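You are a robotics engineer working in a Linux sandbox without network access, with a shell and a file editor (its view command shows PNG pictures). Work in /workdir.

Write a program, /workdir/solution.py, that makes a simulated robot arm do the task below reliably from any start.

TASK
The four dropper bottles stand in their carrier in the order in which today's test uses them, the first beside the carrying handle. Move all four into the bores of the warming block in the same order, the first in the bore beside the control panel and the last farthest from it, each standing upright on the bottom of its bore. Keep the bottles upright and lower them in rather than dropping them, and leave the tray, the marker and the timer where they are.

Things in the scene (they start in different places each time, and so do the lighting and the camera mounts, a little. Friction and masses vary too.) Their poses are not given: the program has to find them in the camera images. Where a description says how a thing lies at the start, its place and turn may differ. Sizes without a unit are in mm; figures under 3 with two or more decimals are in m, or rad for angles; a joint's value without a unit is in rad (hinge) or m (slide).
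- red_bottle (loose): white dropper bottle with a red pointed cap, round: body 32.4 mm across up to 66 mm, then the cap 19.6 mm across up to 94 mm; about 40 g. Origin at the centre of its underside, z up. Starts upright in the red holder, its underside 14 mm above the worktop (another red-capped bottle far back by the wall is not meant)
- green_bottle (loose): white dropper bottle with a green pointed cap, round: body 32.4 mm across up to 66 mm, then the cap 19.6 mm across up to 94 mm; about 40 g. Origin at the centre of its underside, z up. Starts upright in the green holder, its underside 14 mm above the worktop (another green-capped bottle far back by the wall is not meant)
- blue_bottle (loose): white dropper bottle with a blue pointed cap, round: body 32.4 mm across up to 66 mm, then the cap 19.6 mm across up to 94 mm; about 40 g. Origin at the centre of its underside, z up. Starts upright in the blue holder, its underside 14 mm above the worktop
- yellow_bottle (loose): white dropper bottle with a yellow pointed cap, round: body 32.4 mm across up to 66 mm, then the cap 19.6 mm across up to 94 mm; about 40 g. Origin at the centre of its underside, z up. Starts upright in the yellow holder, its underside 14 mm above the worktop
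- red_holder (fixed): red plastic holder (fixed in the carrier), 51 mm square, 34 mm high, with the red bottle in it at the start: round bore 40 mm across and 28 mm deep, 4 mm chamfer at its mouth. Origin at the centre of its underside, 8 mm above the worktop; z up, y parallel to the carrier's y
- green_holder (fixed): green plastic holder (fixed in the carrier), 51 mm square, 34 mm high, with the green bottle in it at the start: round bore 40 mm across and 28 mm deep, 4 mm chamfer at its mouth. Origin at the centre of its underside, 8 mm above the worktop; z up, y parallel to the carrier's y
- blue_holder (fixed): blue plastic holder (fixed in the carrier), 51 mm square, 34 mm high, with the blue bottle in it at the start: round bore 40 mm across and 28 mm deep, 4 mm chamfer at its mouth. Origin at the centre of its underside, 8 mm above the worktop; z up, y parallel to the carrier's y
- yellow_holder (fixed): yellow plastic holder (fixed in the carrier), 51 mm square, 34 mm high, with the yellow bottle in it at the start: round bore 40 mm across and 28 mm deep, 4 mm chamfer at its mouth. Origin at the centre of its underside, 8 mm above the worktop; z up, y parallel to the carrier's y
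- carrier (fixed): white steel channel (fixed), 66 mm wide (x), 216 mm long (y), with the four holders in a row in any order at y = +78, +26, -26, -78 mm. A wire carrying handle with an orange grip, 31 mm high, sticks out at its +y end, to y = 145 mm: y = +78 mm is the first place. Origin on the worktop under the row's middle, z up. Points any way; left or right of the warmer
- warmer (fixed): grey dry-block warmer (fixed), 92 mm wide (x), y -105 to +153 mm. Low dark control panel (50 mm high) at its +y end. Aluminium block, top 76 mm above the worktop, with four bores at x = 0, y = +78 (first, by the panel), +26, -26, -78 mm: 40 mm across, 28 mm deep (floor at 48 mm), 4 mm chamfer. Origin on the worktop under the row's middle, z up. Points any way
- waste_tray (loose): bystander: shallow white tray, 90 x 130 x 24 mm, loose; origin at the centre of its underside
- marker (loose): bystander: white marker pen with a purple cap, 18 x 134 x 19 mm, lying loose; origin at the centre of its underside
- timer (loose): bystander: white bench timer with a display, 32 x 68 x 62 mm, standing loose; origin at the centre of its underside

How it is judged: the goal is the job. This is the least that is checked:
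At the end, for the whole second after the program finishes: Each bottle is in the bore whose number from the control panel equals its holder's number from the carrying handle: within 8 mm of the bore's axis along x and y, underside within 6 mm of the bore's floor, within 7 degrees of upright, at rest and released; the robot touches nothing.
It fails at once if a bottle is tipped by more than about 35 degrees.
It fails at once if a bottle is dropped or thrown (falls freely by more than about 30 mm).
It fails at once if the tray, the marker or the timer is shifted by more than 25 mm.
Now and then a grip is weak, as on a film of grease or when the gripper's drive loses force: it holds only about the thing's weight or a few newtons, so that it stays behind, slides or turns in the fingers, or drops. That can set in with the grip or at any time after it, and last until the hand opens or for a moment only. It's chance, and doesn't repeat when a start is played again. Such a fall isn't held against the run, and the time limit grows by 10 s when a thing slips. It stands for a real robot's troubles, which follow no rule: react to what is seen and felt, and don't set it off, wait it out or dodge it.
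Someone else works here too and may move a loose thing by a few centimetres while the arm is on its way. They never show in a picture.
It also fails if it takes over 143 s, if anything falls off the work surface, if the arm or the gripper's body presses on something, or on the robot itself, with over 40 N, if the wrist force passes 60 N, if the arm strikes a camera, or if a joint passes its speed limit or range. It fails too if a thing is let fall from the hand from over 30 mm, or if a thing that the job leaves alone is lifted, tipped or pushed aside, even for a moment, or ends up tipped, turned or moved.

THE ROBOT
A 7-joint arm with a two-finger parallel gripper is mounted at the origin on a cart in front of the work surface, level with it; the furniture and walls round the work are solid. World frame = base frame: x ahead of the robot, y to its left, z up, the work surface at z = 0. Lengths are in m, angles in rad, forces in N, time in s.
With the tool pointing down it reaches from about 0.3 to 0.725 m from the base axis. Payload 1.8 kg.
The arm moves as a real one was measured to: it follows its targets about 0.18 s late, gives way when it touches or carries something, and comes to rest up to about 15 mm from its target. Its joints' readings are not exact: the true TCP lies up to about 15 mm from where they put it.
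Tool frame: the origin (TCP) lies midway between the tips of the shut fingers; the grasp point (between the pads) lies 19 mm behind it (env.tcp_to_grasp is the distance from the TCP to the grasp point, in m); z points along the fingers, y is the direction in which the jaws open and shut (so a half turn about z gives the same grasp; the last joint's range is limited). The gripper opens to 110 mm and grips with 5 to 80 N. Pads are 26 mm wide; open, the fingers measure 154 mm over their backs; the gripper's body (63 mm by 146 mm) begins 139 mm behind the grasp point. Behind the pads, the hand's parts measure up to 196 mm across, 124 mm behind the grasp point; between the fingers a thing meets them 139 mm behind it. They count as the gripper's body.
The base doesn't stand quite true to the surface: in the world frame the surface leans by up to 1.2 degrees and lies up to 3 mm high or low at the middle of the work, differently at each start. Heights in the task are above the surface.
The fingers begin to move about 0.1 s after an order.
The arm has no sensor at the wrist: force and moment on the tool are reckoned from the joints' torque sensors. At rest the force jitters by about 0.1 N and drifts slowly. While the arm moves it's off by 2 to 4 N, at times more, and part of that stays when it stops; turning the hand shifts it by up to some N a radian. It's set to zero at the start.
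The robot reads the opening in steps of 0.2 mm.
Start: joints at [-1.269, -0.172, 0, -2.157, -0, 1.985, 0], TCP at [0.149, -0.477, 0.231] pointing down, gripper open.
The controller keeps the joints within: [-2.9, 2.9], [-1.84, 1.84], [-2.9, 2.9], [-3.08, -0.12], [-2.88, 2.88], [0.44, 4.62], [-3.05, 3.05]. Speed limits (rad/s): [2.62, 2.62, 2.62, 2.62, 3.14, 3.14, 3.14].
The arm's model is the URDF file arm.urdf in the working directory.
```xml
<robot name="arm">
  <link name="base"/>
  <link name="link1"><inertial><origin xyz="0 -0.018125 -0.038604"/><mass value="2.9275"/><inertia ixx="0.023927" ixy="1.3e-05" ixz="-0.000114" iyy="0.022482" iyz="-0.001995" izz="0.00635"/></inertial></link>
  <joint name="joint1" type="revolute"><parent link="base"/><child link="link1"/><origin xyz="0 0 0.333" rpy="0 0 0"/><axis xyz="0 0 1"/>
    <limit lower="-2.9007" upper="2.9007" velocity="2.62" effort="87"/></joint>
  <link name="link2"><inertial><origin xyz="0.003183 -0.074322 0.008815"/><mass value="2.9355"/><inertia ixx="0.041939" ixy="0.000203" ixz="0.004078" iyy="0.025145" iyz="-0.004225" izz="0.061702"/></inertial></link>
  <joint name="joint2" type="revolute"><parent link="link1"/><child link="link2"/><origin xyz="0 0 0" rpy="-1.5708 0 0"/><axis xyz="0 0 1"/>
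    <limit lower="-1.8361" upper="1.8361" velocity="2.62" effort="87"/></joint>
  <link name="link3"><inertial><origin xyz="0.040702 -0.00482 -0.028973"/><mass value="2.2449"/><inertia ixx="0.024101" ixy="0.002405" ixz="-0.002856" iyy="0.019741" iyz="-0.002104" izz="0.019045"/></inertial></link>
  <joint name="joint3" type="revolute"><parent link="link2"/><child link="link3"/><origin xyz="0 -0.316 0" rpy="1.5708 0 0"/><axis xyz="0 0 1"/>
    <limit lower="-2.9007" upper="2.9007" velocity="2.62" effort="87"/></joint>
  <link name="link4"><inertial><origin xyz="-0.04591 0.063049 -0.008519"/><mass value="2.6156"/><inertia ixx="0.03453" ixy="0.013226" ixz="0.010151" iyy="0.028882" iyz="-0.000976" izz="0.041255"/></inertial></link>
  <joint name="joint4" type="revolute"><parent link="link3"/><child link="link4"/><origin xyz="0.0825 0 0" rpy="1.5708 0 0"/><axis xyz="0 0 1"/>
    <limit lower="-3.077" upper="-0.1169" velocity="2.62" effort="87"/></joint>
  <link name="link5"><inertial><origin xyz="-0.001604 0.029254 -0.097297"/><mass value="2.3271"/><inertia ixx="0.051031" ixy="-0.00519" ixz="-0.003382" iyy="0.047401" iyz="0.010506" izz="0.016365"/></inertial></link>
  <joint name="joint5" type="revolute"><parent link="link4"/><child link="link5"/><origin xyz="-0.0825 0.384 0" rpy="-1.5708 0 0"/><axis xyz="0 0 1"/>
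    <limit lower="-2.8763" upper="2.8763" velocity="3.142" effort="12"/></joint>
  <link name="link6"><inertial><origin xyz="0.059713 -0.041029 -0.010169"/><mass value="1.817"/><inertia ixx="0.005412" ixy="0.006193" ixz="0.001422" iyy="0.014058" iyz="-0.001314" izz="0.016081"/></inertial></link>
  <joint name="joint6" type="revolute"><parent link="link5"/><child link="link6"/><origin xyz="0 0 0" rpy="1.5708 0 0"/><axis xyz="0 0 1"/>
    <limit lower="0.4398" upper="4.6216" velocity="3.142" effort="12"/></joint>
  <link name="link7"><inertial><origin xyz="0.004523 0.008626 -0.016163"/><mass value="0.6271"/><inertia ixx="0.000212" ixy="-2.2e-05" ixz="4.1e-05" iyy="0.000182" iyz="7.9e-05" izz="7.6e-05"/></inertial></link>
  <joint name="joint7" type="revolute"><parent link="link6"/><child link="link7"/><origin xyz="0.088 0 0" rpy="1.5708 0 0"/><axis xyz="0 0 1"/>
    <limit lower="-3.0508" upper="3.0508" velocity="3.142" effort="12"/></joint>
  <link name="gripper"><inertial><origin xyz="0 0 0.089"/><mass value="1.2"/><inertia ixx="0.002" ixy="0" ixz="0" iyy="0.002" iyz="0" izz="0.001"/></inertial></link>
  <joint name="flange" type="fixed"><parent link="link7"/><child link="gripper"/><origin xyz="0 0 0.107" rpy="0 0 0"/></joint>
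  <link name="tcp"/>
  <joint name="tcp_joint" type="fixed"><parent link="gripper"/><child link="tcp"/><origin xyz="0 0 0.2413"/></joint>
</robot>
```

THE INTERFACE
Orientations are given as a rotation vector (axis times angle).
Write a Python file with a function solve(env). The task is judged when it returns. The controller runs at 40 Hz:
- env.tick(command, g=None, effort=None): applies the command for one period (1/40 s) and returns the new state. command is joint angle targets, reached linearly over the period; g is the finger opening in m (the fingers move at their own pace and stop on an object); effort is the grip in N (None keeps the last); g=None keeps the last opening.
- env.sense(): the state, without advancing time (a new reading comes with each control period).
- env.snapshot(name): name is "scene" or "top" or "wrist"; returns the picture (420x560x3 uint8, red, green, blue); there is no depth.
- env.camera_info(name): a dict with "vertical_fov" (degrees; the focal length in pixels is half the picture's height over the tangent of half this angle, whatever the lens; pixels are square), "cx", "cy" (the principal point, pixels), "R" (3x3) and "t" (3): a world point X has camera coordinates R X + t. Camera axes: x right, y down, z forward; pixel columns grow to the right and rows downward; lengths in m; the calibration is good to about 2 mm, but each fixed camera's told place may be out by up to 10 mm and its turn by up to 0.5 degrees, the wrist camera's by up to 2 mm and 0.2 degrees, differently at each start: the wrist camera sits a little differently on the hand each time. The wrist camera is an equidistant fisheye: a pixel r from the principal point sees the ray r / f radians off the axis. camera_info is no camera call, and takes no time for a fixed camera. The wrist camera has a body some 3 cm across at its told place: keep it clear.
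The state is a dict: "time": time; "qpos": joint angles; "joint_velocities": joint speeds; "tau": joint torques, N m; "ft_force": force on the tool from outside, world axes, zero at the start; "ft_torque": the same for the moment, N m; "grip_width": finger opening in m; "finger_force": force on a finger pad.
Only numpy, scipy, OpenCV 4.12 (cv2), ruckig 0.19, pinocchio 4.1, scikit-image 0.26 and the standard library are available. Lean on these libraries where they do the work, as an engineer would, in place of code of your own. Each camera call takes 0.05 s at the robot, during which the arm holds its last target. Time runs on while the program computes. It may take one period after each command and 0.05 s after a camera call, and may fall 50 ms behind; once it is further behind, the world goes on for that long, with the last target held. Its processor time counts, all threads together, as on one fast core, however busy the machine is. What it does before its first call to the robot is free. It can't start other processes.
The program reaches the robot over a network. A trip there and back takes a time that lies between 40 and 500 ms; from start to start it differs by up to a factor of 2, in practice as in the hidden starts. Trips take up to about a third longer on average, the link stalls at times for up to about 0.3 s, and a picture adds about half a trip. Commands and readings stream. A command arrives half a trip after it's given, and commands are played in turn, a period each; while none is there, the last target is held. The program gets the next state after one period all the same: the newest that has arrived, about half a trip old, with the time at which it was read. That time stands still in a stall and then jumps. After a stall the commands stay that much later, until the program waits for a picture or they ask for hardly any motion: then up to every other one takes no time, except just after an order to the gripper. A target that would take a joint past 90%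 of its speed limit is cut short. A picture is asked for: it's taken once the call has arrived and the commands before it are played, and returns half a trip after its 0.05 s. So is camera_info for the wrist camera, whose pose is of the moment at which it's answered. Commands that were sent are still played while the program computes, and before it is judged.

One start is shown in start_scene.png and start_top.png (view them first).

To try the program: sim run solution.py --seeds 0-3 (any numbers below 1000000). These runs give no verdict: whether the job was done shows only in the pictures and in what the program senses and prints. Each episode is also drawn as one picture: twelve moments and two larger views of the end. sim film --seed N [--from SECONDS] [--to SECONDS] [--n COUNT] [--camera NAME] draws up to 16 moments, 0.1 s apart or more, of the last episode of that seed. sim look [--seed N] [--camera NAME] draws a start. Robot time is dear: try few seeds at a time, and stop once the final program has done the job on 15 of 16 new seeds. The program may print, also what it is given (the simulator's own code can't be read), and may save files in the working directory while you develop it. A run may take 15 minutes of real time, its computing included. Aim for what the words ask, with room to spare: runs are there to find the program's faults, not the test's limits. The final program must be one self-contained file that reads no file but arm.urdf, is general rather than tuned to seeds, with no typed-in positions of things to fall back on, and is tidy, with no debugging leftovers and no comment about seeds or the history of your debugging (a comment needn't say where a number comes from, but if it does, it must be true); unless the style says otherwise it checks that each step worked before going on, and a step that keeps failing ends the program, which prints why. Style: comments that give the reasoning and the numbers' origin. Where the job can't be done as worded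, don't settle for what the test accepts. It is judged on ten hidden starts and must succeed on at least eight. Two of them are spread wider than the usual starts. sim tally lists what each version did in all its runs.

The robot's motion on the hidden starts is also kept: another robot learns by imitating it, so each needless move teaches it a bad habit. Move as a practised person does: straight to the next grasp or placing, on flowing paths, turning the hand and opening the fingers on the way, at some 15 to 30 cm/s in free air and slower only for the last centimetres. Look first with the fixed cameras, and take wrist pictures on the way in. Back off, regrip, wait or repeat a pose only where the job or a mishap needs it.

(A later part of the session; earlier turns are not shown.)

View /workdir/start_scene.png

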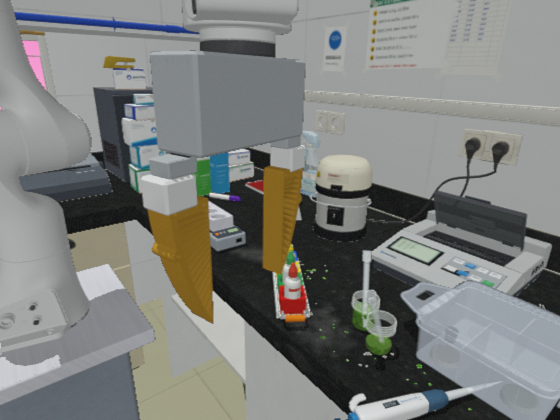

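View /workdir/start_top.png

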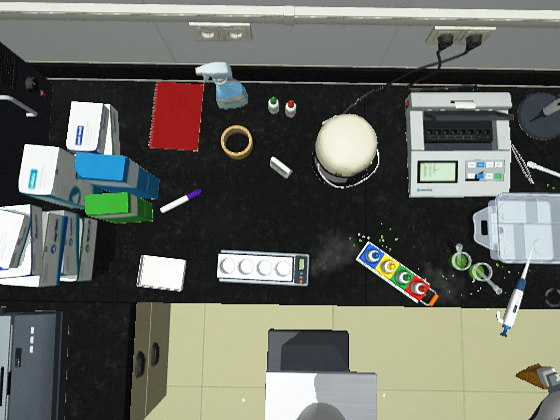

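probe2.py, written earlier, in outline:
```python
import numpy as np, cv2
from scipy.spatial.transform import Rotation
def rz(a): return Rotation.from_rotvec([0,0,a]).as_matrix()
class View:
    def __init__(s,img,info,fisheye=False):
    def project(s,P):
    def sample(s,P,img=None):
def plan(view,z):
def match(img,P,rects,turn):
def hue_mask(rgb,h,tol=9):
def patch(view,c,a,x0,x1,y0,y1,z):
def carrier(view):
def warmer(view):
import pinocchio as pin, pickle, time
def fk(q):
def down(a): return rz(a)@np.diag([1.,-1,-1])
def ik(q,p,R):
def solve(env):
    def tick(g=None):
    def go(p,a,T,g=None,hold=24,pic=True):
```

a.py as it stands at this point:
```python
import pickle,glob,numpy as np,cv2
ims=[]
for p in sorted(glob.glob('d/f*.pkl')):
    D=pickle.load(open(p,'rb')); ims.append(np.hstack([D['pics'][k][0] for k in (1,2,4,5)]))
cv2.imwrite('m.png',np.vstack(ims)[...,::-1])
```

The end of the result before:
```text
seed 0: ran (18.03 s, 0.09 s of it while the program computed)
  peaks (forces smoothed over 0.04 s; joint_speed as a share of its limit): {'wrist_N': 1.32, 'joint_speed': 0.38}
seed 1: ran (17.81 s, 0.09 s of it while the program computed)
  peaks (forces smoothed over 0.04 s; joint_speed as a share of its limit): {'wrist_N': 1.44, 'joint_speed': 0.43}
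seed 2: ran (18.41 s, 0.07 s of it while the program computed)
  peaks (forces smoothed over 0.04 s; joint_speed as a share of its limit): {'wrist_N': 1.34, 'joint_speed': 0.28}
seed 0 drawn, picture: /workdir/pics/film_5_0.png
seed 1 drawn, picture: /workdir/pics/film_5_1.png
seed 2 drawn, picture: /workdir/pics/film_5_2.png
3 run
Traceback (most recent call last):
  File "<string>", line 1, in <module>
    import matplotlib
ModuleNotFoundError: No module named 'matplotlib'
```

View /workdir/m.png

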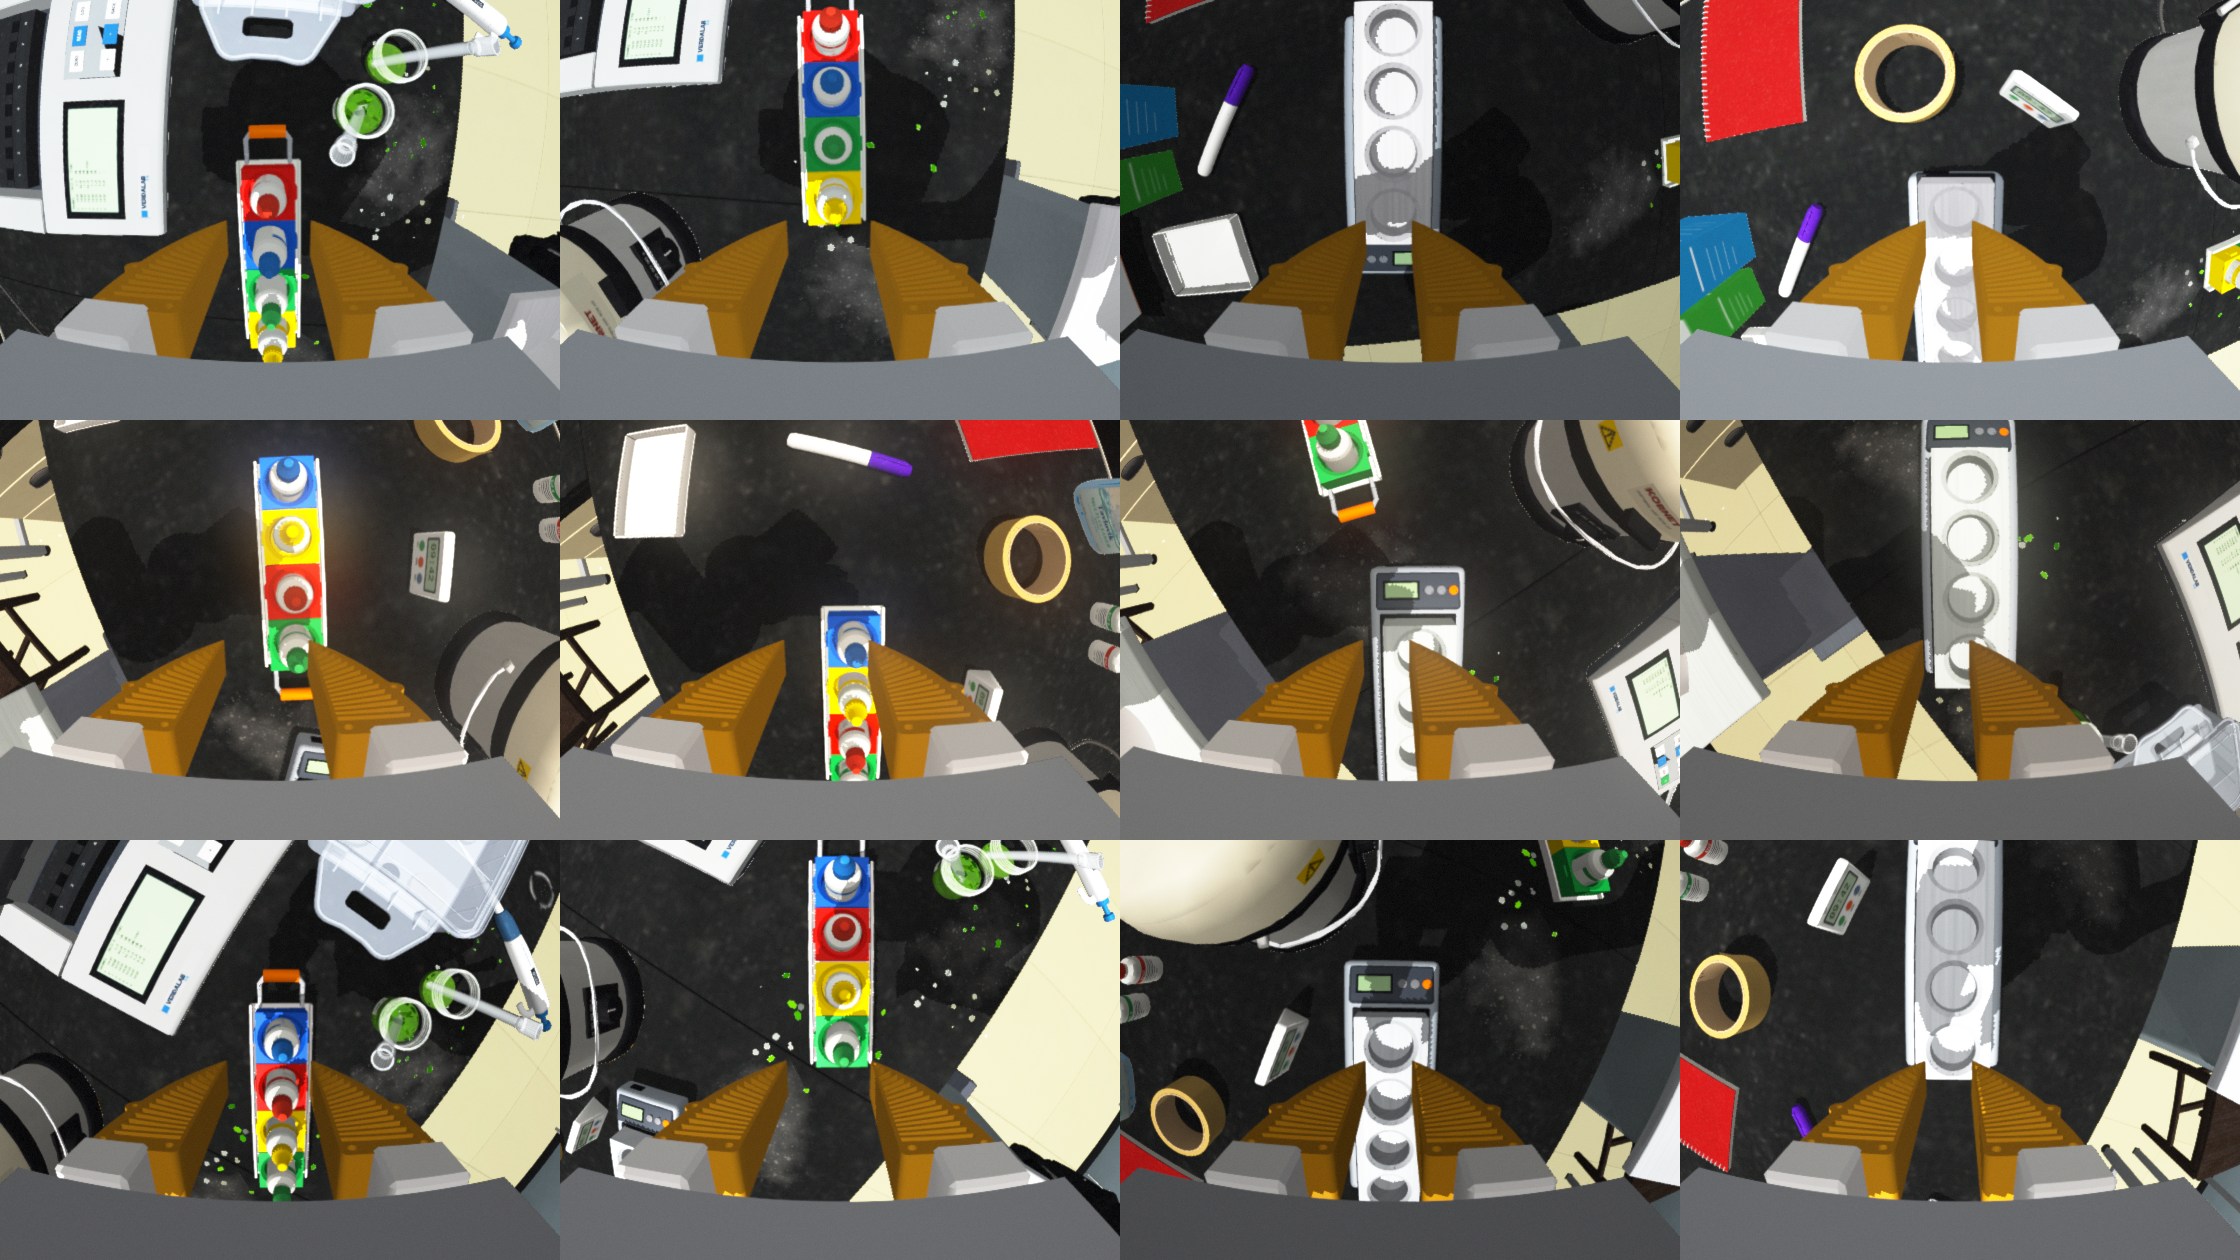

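```bash
cd /workdir; cat > a.py <<'E'
import pickle,glob,numpy as np,cv2
from probe2 import *
np.set_printoptions(precision=1,suppress=True,linewidth=200)
Ds=[pickle.load(open(p,'rb')) for p in sorted(glob.glob('d/f*.pkl'))]
D=Ds[1]
for k,(q,s) in enumerate(D['log']):
    if k%5==0:
        pc,Rc=fk(q);p,R=fk(s['qpos'])
        print(k,'%.3f'%s['time'],pc*1e3,(p-pc)*1e3,(s['qpos']-q)*1e3,s['ft_force'],round(s['grip_width']*1e3,1))
for D in Ds:
  for im,i,s in D['pics']:
    p,R=fk(s['qpos']);c=-i['R'].T@i['t'];print((R.T@(c-p)*1e3).round(2),i['cx'],R[:,2]*1e3)
big=lambda im,x0,x1,y0,y1:cv2.resize(im[y0:y1,x0:x1,::-1],None,fx=4,fy=4,interpolation=cv2.INTER_CUBIC)
cv2.imwrite('m.png',np.hstack([big(Ds[0]['pics'][4][0],210,340,0,300),big(Ds[1]['pics'][5][0],220,350,0,300),big(Ds[1]['pics'][1][0],230,350,0,300),big(Ds[2]['pics'][1][0],220,340,80,380)]))
E
python a.py
```

View /workdir/m.png

View /workdir/pics/film_5_0.png

```text
0 0.217 [ 148.8 -477.9  232.2] [-0. -0. -0.] [-0.  -2.1 -0.  -2.8  0.   2.8 -0. ] [-0. -0.  0.] 110.5
5 0.350 [ 149.6 -476.7  232.1] [-0.8 -1.2  0.1] [-1.4  0.4 -0.8  0.1 -0.1  2.5  2.8] [-0.   0.2  0.1] 110.5
10 0.475 [ 153.3 -471.3  231.8] [-4.5 -6.6  0.4] [-8.5 12.4 -3.9 13.6 -0.8  0.9 15.9] [-0.1  0.2 -0. ] 84.6
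15 0.608 [ 161.5 -459.3  231.2] [-12.  -18.4   1. ] [-25.4  38.5  -8.8  42.7  -2.2  -2.1  44.6] [ 0.3 -0.5 -0.3] 61.5
20 0.725 [ 175.2 -439.4  230.1] [-21.4 -36.6   2.1] [-50.9  79.1 -14.4  87.   -5.1  -5.7  86.7] [-1.5 -0.7 -1.3] 60.2
25 0.850 [ 194.6 -411.   228.5] [-30.9 -56.7   3. ] [-83.4 122.9 -18.9 131.5 -10.1  -8.6 126.1] [-0.1 -1.1  1.3] 60.0
30 0.983 [ 219.5 -374.7  226.5] [-39.2 -74.1   3.7] [-120.3  154.6  -21.5  159.7  -17.7   -9.2  156.1] [-0.2 -0.4  1.2] 60.0
35 1.108 [ 249.3 -331.2  224.1] [-47.3 -90.2   5.2] [-164.3  169.5  -23.7  170.4  -28.3   -7.6  179.6] [ 0.4  0.6 -1. ] 60.0
40 1.233 [ 282.9 -282.1  221.4] [ -53.6 -103.1    7. ] [-210.3  159.7  -24.5  158.5  -38.9   -6.3  192.5] [ 0.2  1.5 -0.7] 60.0
45 1.350 [ 319.1 -229.2  218.5] [ -59.3 -114.1    8.6] [-259.5  124.7  -24.   127.7  -42.   -10.2  199.9] [ 0.5  1.  -0.4] 60.0
50 1.467 [ 356.6 -174.6  215.5] [ -63.8 -120.5    9.7] [-299.5   61.6  -18.6   76.5  -37.   -20.8  202.6] [ 2.6  1.5 -0.4] 60.0
55 1.600 [ 393.7 -120.4  212.5] [ -63.8 -114.5   10.1] [-304.4  -21.9   -3.5    9.3  -22.7  -37.4  197.9] [ 3.6  4.5 -0. ] 60.0
60 1.733 [429.  -68.8 209.7] [ -68.1 -110.5   10.7] [-304.4 -103.2   14.5  -58.5   -6.4  -50.6  207.3] [1.2 5.4 0.4] 60.0
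65 1.850 [461.3 -21.8 207.1] [ -74.  -110.4   11.3] [-300.8 -181.6   29.6 -133.5    8.8  -42.2  215.1] [ 1.7  5.1 -0. ] 60.0
70 1.983 [489.2  19.  204.8] [-71.4 -94.8  10.3] [-259.  -228.6   46.2 -193.3   23.2  -17.4  211.7] [0.8 4.9 0.9] 60.0
75 2.108 [512.   52.2 203. ] [-65.3 -76.8  10. ] [-222.1 -236.9   63.5 -217.9   34.4    4.6  205.4] [1.5 5.9 1.4] 60.0
80 2.233 [529.1  77.2 201.6] [-55.8 -56.4   9.2] [-182.6 -213.5   72.7 -210.4   39.2   20.3  186.6] [1.1 6.9 0.2] 60.0
85 2.358 [540.5  93.8 200.7] [-44.4 -38.3   7. ] [-143.1 -171.3   72.  -179.8   33.9   27.7  156.5] [-0.   7.5 -0.1] 60.0
90 2.475 [546.8 103.  200.2] [-32.5 -23.6   4.1] [-111.2 -126.3   68.  -141.3   27.2   31.6  122.7] [-0.8  8.1 -0.9] 60.0
95 2.608 [549.1 106.4 200. ] [-18.9  -8.3   0.8] [-77.1 -75.5  59.4 -92.7  21.5  33.2  81.3] [-1.2  8.  -0.7] 60.0
100 2.725 [549.3 106.7 200. ] [-9.7  0.9 -1.1] [-54.1 -43.   50.3 -59.6  18.9  33.3  53.4] [-2.1  8.1 -1.4] 60.0
105 2.858 [549.3 106.7 200. ] [-4.3  5.1 -1.9] [-31.5 -23.9  33.6 -38.6  17.8  31.3  35.2] [-1.6  7.6 -0.4] 60.0
110 2.967 [549.3 106.7 200. ] [-2.8  5.2 -1.5] [-22.5 -19.3  24.3 -31.8  17.5  28.4  27.9] [-3.1  7.3  0.1] 60.0
115 3.108 [549.3 106.7 200. ] [-2.4  4.3 -0.5] [-18.8 -19.1  19.  -28.8  17.4  25.4  23.3] [-2.7  7.7  0.2] 60.0
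120 3.225 [549.3 106.7 200. ] [-2.2  4.  -0.2] [-17.9 -19.1  17.5 -27.9  17.4  24.4  21.8] [-2.2  7.9  0.4] 60.0
125 3.558 [549.3 106.7 199.8] [-2.4  4.3 -0. ] [-19.8 -19.2  19.9 -27.6  17.3  23.8  21.4] [-2.1  8.3  0.2] 60.0
130 3.692 [549.3 106.7 194.9] [-2.4  4.3  4.9] [-24.6 -23.1  24.7 -19.3  17.1  11.6  21.5] [-2.1  8.3  0.1] 60.0
135 3.825 [549.3 106.7 180.7] [-2.4  4.2 18.9] [-24.5 -34.9  24.5   3.1  17.1 -22.8  21.5] [-2.2  8.8 -0.4] 60.0
140 3.950 [549.3 106.7 160.9] [-3.1  4.  35.7] [-22.6 -48.8  22.5  31.8  17.1 -70.9  21.5] [-1.7  8.   2. ] 60.0
145 4.075 [549.3 106.7 142.6] [-2.2  4.2 44.3] [ -20.7  -52.6   20.6   51.8   17.  -100.8   21.6] [-1.7  9.4  0.3] 60.0
150 4.200 [549.3 106.7 132.1] [-0.5  4.4 36.5] [-19.2 -40.4  19.2  47.4  16.9 -87.   21.5] [-1.5  5.6  0.6] 60.0
155 4.325 [549.3 106.7 130. ] [-0.1  4.4 17.9] [-18.1 -15.7  18.2  29.9  16.5 -49.8  21.3] [-3.1  7.9 -0.5] 60.0
160 4.450 [549.3 106.7 130. ] [-0.4  4.3  4. ] [-17.    3.7  17.4  18.1  16.  -23.1  21.2] [-1.5  5.4 -1.8] 60.0
165 4.567 [549.3 106.7 130. ] [-0.3  4.3  0.2] [-16.5   9.5  17.   15.4  15.9 -15.5  21.2] [-1.1  6.5 -1.5] 60.0
170 4.700 [549.3 106.7 130. ] [0.2 4.5 0.4] [-16.2   9.5  16.9  15.4  15.9 -13.8  21.1] [-2.1  6.4  0.1] 60.0
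175 4.817 [549.3 106.7 130. ] [0.4 4.6 0.4] [-16.2   9.4  16.9  15.4  15.9 -13.4  21.1] [-1.7  6.8  0. ] 60.0
180 5.142 [549.3 106.7 130. ] [0.4 4.5 0.4] [-16.2   9.4  16.9  15.4  15.9 -13.2  21.1] [-1.7  6.5  0.5] 60.0
185 5.283 [550.2 109.1 130. ] [-0.4  2.2  0.4] [-18.8   5.8  15.7  10.6  16.  -12.1  17.2] [-1.8  6.7  0.4] 60.0
190 5.400 [553.7 118.8 130. ] [-4.  -7.4  0.5] [-29.5  -9.5  10.8  -9.7  16.8  -7.1   1. ] [-1.6  6.2  1. ] 60.0
195 5.533 [560.5 137.5 130. ] [-10.9 -23.8   0.5] [-47.8 -39.8   3.7 -50.4  18.3   4.3 -29.2] [-0.9  6.5  0.6] 60.0
200 5.650 [569.8 163.  130. ] [-20.5 -42.4   1.1] [ -67.7  -83.1   -2.9 -108.8   20.5   21.8  -68.8] [-3.2  5.8 -1.4] 60.0
205 5.775 [580.1 191.4 130. ] [-27.  -55.2   3.3] [ -79.7 -124.3   -6.1 -163.5   22.7   43.   -99.5] [-1.9  5.1  0.1] 60.0
210 5.900 [589.8 217.9 130. ] [-27.7 -56.8   5.2] [ -81.6 -146.4   -2.3 -196.1   24.    65.3 -104.8] [-3.1  7.4  0.2] 60.0
215 6.017 [597.2 238.1 130. ] [-26.2 -49.5   5.5] [ -74.7 -146.5    4.9 -201.2   23.8   75.7  -94.2] [-0.8  7.2 -1.2] 60.0
220 6.158 [601.4 249.7 130. ] [-20.7 -29.5   4.3] [ -51.6 -113.6   11.2 -160.6   22.3   68.   -66.6] [-2.9  7.7 -0.5] 60.0
225 6.283 [602.6 253.2 130. ] [-14.8 -11.9   2.6] [ -33.5  -75.8   16.6 -110.7   20.1   54.   -43.3] [-3.3  8.5 -1.4] 60.0
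230 6.400 [602.7 253.3 130. ] [-10.   -0.3   1.1] [-21.2 -45.7  18.4 -70.   19.4  41.4 -28.8] [-3.2  7.9  1.1] 60.0
235 6.533 [602.7 253.3 130. ] [-6.5  4.1  0.1] [-15.6 -28.1  17.  -45.9  19.4  32.8 -23.4] [-0.1  7.3 -0.2] 60.0
240 6.658 [602.7 253.3 130. ] [-4.7  3.2  0.3] [-15.4 -23.1  14.4 -37.7  19.4  28.5 -23.2] [-0.2  8.1  0.4] 60.0
245 6.775 [602.7 253.3 130. ] [-3.9  2.   1. ] [-15.4 -22.8  12.4 -35.3  19.4  26.1 -23.3] [-0.9  7.5  0.6] 60.0
250 6.900 [602.7 253.3 130. ] [-3.6  1.8  1.4] [-15.4 -22.8  12.  -34.1  19.4  25.  -23.2] [-0.6  8.2  0.2] 60.0
255 7.242 [602.6 252.9 130.1] [-3.6  2.2  1.4] [-17.5 -21.9  15.  -32.8  18.1  24.3 -22.2] [-0.4  8.   0.3] 60.0
260 7.367 [601.6 249.2 130.6] [-2.6  5.9  0.8] [-16.  -14.2  18.5 -22.6  16.6  21.8 -18.9] [-0.5  7.9  0.6] 48.4
265 7.492 [598.9 239.4 132. ] [ 0.3 15.1 -0.6] [ -7.1   6.   21.7   3.8  14.8  15.5 -11.3] [-1.6  8.7  0.5] 34.0
270 7.625 [594.2 222.1 134.5] [ 6.1 29.2 -3.2] [10.1 40.3 22.6 48.  12.9  5.1  2. ] [-0.8  8.2 -0.4] 33.1
275 7.750 [587.5 197.3 138.2] [15.2 46.6 -6.8] [ 36.4  86.6  18.9 105.9  11.1  -7.7  21.7] [0.1 7.8 1.6] 32.9
280 7.875 [578.9 165.8 142.7] [ 24.3  63.2 -10.3] [ 62.8 129.4  16.6 156.6  10.  -18.5  48.4] [ 0.2  8.8 -0.8] 32.9
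285 8.000 [568.9 129.3 148.1] [ 30.6  74.9 -12.5] [ 84.5 155.9  16.1 184.8  10.1 -26.1  76. ] [-0.2  8.9 -0.4] 32.9
290 8.125 [558.2  89.8 153.8] [ 34.8  80.6 -12.5] [101.5 164.6  14.5 191.2  11.4 -29.2  92.8] [ 0.1  8.9 -0.3] 32.9
295 8.250 [547.3  49.8 159.7] [ 36.7  80.9 -11.2] [113.8 158.1  11.  179.5  13.6 -27.6 102.2] [-2.6  9.1  0.4] 32.9
300 8.367 [537.   11.7 165.2] [ 36.9  79.7 -10.1] [124.7 144.5   6.1 159.1  16.2 -22.4 108.3] [-1.7  7.3  1.9] 32.9
305 8.492 [527.8 -22.  170.1] [34.3 71.8 -8.4] [125.6 120.1  -1.5 127.9  17.7 -15.5 105.9] [-0.2  6.4  0.9] 32.9
310 8.625 [520.3 -49.7 174.1] [29.6 58.2 -6.5] [115.1  90.9 -10.6  93.8  17.   -8.3  94.7] [-1.3  8.5  1.7] 32.9
315 8.750 [514.7 -70.  177.1] [25.  45.1 -4.8] [101.8  67.5 -19.   67.8  15.6  -2.4  81.3] [-1.   7.9  0.4] 32.9
320 8.867 [511.3 -82.7 179. ] [20.8 32.5 -3.3] [ 88.6  50.2 -28.7  50.   14.5   1.6  66.2] [-2.   7.1  1.1] 32.9
325 9.000 [509.7 -88.6 179.8] [16.  17.  -1.5] [ 69.4  35.8 -39.4  36.9  13.7   3.5  45.8] [-0.8  6.9 -0.2] 32.9
330 9.125 [509.3 -89.8 180. ] [12.6  6.1 -0.3] [ 52.2  27.9 -43.2  30.2  12.7   3.9  30.8] [-1.6  4.9  1.1] 32.9
335 9.250 [509.3 -89.9 180. ] [10.9  1.4  0.1] [ 33.3  24.4 -33.5  27.1  12.6   3.9  23.4] [-0.3  7.1  1. ] 32.9
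340 9.367 [509.3 -89.9 180. ] [10.5  1.5  0. ] [ 23.3  23.7 -23.3  26.1  12.5   3.9  22.5] [-0.7  7.7  0.7] 32.9
345 9.500 [509.3 -89.9 180. ] [10.5  3.  -0.2] [ 20.3  23.7 -17.3  25.6  12.6   3.9  22.5] [0.  6.7 0.4] 32.9
350 9.617 [509.3 -89.9 180. ] [10.5  3.6 -0.3] [ 19.5  23.7 -15.4  25.4  12.5   3.9  22.5] [-0.3  7.7  0.9] 32.9
355 9.750 [509.3 -89.9 180. ] [10.5  3.5 -0.3] [ 18.8  23.7 -14.9  25.4  12.5   3.9  22.5] [-0.6  7.6  1.5] 32.9
360 10.083 [509.3 -89.9 178.5] [10.5  3.2  1.2] [ 24.9  22.2 -21.4  27.7  11.9   0.1  22.9] [-1.3  7.1  0.9] 32.9
365 10.208 [509.3 -89.9 171. ] [10.4  3.3  8.6] [ 26.7  14.4 -23.   38.7  11.5 -19.   23.2] [-0.9  6.9  0.6] 32.9
370 10.333 [509.3 -89.9 157.9] [ 8.9  3.5 20.3] [ 25.2  -0.2 -21.5  54.3  11.3 -52.1  23.4] [-0.7  7.1  0.9] 32.9
375 10.458 [509.3 -89.9 143.8] [ 5.5  4.  29.5] [ 23.2 -17.4 -19.6  61.   11.1 -81.6  23.6] [1.  7.7 2. ] 32.9
380 10.583 [509.3 -89.9 133.7] [ 3.   4.3 30. ] [ 21.5 -27.8 -17.9  50.6  11.  -81.3  23.6] [-0.1  8.   0.3] 32.9
385 10.708 [509.3 -89.9 130.1] [ 1.6  4.4 20.5] [ 20.4 -21.4 -16.7  32.4  11.  -57.   23.6] [-0.3  6.4  0.2] 32.9
390 10.833 [509.3 -89.9 130. ] [0.7 4.5 9. ] [ 19.6  -7.1 -15.8  18.   11.  -30.9  23.6] [0.8 8.  0. ] 32.9
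395 10.958 [509.3 -89.9 130. ] [0.6 4.5 3.3] [ 19.    1.7 -15.1  13.1  11.  -19.1  23.6] [-0.   7.3 -1. ] 32.9
400 11.075 [509.3 -89.9 130. ] [1.  4.4 2.7] [ 18.7   2.9 -14.9  12.9  11.  -17.   23.6] [0.6 7.9 0.1] 32.9
405 11.208 [509.3 -89.9 130. ] [1.2 4.4 2.8] [ 18.6   3.  -14.8  12.9  11.  -16.3  23.6] [ 0.2  7.3 -0.2] 32.9
410 11.325 [509.3 -89.9 130. ] [1.3 4.4 2.8] [ 18.6   3.  -14.7  12.9  11.  -16.1  23.6] [ 0.2  7.  -0.6] 32.9
415 11.667 [508.9 -90.5 130. ] [1.7 5.  2.8] [ 19.6   3.8 -14.3  13.9  11.  -16.2  25. ] [ 0.5  6.8 -0.6] 32.9
420 11.792 [505.3 -96.3 130. ] [ 5.3 10.7  2.8] [ 27.1  10.9  -9.7  22.5  11.2 -17.7  37.2] [ 0.3  6.9 -0.7] 32.9
425 11.917 [ 496.7 -110.   130. ] [13.7 23.1  2.8] [ 44.4  26.7   0.   41.6  11.8 -20.9  63.8] [ 0.5  7.1 -0.8] 32.9
430 12.033 [ 483.7 -130.9  130. ] [25.2 38.9  2.2] [ 67.7  48.6  12.7  66.2  13.3 -24.9  98.6] [0.7 6.6 0.3] 32.9
435 12.167 [ 468. -156.  130.] [34.7 50.3  0.2] [ 86.5  67.5  22.6  83.2  15.6 -27.  126.1] [ 1.1  9.1 -1.5] 32.9
440 12.283 [ 452.3 -181.1  130. ] [40.1 55.1 -1.2] [103.6  74.   21.1  86.7  17.4 -26.9 142.5] [-0.7  8.6  1.5] 32.9
445 12.408 [ 439.3 -202.   130. ] [38.1 48.6 -1.3] [105.8  66.5   8.8  76.9  16.7 -25.8 136.2] [-0.1  7.6  1.2] 32.9
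450 12.542 [ 430.7 -215.7  130. ] [29.1 33.5 -0.5] [ 90.2  51.1  -8.7  60.8  14.4 -24.7 107.7] [-0.7  6.5 -0.3] 32.9
455 12.667 [ 427.1 -221.5  130. ] [18.7 18.1  0.2] [ 68.1  37.6 -23.4  47.   12.3 -23.6  73.4] [-1.1  7.5  2.2] 32.9
460 12.792 [ 426.7 -222.1  130. ] [9.7 5.6 0.6] [ 46.9  28.3 -33.4  37.3  10.8 -22.2  42.6] [-2.1  6.2 -0.7] 32.9
465 12.908 [ 426.7 -222.1  130. ] [5.5 0.2 0.6] [ 28.5  24.2 -28.7  32.4  10.7 -21.1  27. ] [ 0.3  6.6 -0.8] 32.9
470 13.042 [ 426.7 -222.1  130. ] [5.  0.3 0.4] [ 20.3  23.  -20.6  30.3  10.7 -20.   23.5] [0.2 6.8 0.5] 32.9
475 13.167 [ 426.7 -222.1  130. ] [5.8 2.1 0.2] [ 19.8  23.  -15.8  29.7  10.8 -19.4  23.5] [-0.7  6.3  0.3] 32.9
480 13.292 [ 426.7 -222.1  130. ] [6.2 2.9 0.1] [ 19.7  23.  -13.9  29.5  10.7 -19.2  23.5] [-0.5  7.1  0.7] 32.9
485 13.617 [ 426.8 -222.1  130. ] [5.8 2.5 0.1] [ 22.8  22.6 -17.8  29.1  10.1 -19.1  23.8] [-0.4  7.3  0.8] 32.9
490 13.750 [ 429.3 -222.1  130. ] [3.4 2.4 0.1] [ 28.4  16.2 -25.7  21.9   8.7 -18.2  22.5] [-0.2  7.4  0.9] 32.9
495 13.867 [ 430.7 -222.1  130. ] [2.1 2.5 0.2] [ 27.8  12.7 -26.1  17.9   8.  -17.4  21.7] [-0.3  7.7  0.4] 32.9
500 13.992 [ 430.7 -222.1  130. ] [2.8 2.8 0.3] [ 23.4  12.7 -20.   17.9   8.  -16.1  21.7] [-0.3  7.4  0.3] 32.9
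505 14.125 [ 430.7 -222.1  130. ] [3.3 3.3 0.3] [ 20.7  12.7 -15.8  17.9   8.  -15.4  21.7] [-0.7  7.8  0.5] 32.9
510 14.250 [ 430.7 -222.1  130. ] [3.4 3.4 0.3] [ 19.7  12.7 -14.5  17.9   8.  -15.3  21.7] [-0.5  7.8  0.6] 32.9
515 14.367 [ 430.7 -222.1  130. ] [3.4 3.3 0.4] [ 19.1  12.7 -14.2  17.9   8.  -15.3  21.7] [-1.1  7.8  0.4] 32.9
520 14.492 [ 430.7 -222.1  130. ] [3.3 3.1 0.4] [ 19.4  12.7 -14.7  18.    7.9 -15.3  21.7] [-1.2  7.7  0.4] 32.9
525 14.625 [ 430.7 -220.1  130. ] [3.3 1.1 0.3] [ 19.4  15.3 -18.4  20.9   7.4 -15.7  18.5] [-1.1  7.8  0.1] 32.9
530 14.750 [ 430.7 -218.2  130. ] [ 3.4 -0.6  0.4] [ 17.1  17.9 -19.2  23.8   7.  -16.   15.1] [-1.   7.3  0.2] 32.9
535 14.875 [ 430.7 -218.1  130. ] [4.  0.4 0.4] [ 16.9  17.9 -16.4  23.9   7.1 -16.   15. ] [-1.1  8.3 -0.2] 32.9
540 15.000 [ 430.7 -218.1  130. ] [4.5 1.6 0.4] [ 16.9  17.9 -13.6  23.9   7.1 -16.   15. ] [-1.3  7.1  0.2] 32.9
545 15.117 [ 430.7 -218.1  130. ] [4.7 1.9 0.4] [ 16.9  17.9 -12.9  23.9   7.1 -16.   15. ] [-1.8  6.7  0.3] 32.9
550 15.250 [ 430.7 -218.1  130. ] [4.7 1.9 0.4] [ 16.9  17.9 -12.9  23.9   7.1 -16.   15. ] [-1.7  6.6  0. ] 32.9
555 15.358 [ 430.7 -218.1  130. ] [4.7 1.9 0.4] [ 16.9  17.9 -12.9  23.9   7.1 -16.   15. ] [-1.7  6.6  0.1] 32.9
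560 15.500 [ 429.3 -219.5  130. ] [6.  3.2 0.4] [ 18.8  19.7 -11.   25.8   7.4 -16.2  18.7] [-1.6  6.4  0.1] 32.9
565 15.625 [ 426.8 -222.   130. ] [8.5 5.6 0.4] [ 23.2  22.8  -8.7  29.3   7.7 -16.6  25.3] [-1.8  6.6 -0.1] 13.5
570 15.750 [ 426.7 -222.1  130. ] [8.1 4.8 0.4] [ 21.9  22.9  -9.2  29.5   7.6 -16.6  25.8] [-2.3  7.6  0.2] 0.9
575 15.875 [ 426.7 -222.1  130. ] [7.2 3.2 0.2] [ 18.   22.9  -9.2  29.2   7.6 -16.6  25.8] [-2.8  7.1 -0.4] 0.4
580 16.000 [ 426.7 -222.1  130. ] [6.4 2.1 0.1] [ 15.4  22.9  -9.2  28.9   7.6 -16.6  25.8] [-3.   6.9 -0.2] 0.4
585 16.125 [ 426.7 -222.1  130. ] [6.3 2.  0.1] [ 15.   22.9  -9.2  28.8   7.6 -16.6  25.8] [-3.   6.9  0.2] 0.4
590 16.242 [ 426.7 -222.1  130. ] [6.3 2.  0.1] [ 15.   22.9  -9.2  28.8   7.6 -16.6  25.8] [-3.2  6.8  0.4] 0.4
[  74.6    6.8 -221.3] 278.2882495697826 [  13.2   -1.5 -999.9]
[  74.7    6.9 -221.3] 278.2882495697826 [   -5.2     8.3 -1000. ]
[  74.7    6.9 -221.3] 278.2882495697826 [ -10.1    6.5 -999.9]
[  74.6    6.8 -221.3] 278.2882495697826 [  11.3   10.  -999.9]
[  74.7    6.9 -221.3] 278.2882495697826 [   -7.6     0.5 -1000. ]
[  74.7    6.9 -221.2] 278.2882495697826 [  11.    -3.  -999.9]
[  74.7    6.9 -221.3] 278.2882495697826 [  10.    -1.8 -999.9]
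[  74.7    6.8 -221.3] 278.2882495697826 [  12.3   17.9 -999.8]
[  74.7    6.9 -221.3] 278.2882495697826 [  -9.9   13.1 -999.9]
[  74.7    6.9 -221.3] 278.2882495697826 [   4.7   24.2 -999.7]
[  74.6    6.9 -221.3] 278.2882495697826 [   7.4   10.  -999.9]
[  74.7    6.9 -221.3] 278.2882495697826 [  -4.4    9.9 -999.9]
[  74.6    6.9 -221.3] 278.2882495697826 [  -7.    14.  -999.9]
[  74.7    6.9 -221.3] 278.2882495697826 [  -6.4   11.  -999.9]
[  74.7    6.8 -221.3] 278.2882495697826 [  14.2   -0.6 -999.9]
[  74.7    6.9 -221.3] 278.2882495697826 [   -3.7     8.3 -1000. ]
[  74.7    6.9 -221.3] 278.2882495697826 [  -9.9    3.9 -999.9]
[  74.6    6.9 -221.3] 278.2882495697826 [  11.3    6.  -999.9]
[  74.7    6.9 -221.3] 278.2882495697826 [   -8.8     3.3 -1000. ]
[  74.7    6.9 -221.3] 278.2882495697826 [ -12.7    1.8 -999.9]
[  74.7    6.9 -221.3] 278.2882495697826 [ -10.6   -0.5 -999.9]
```

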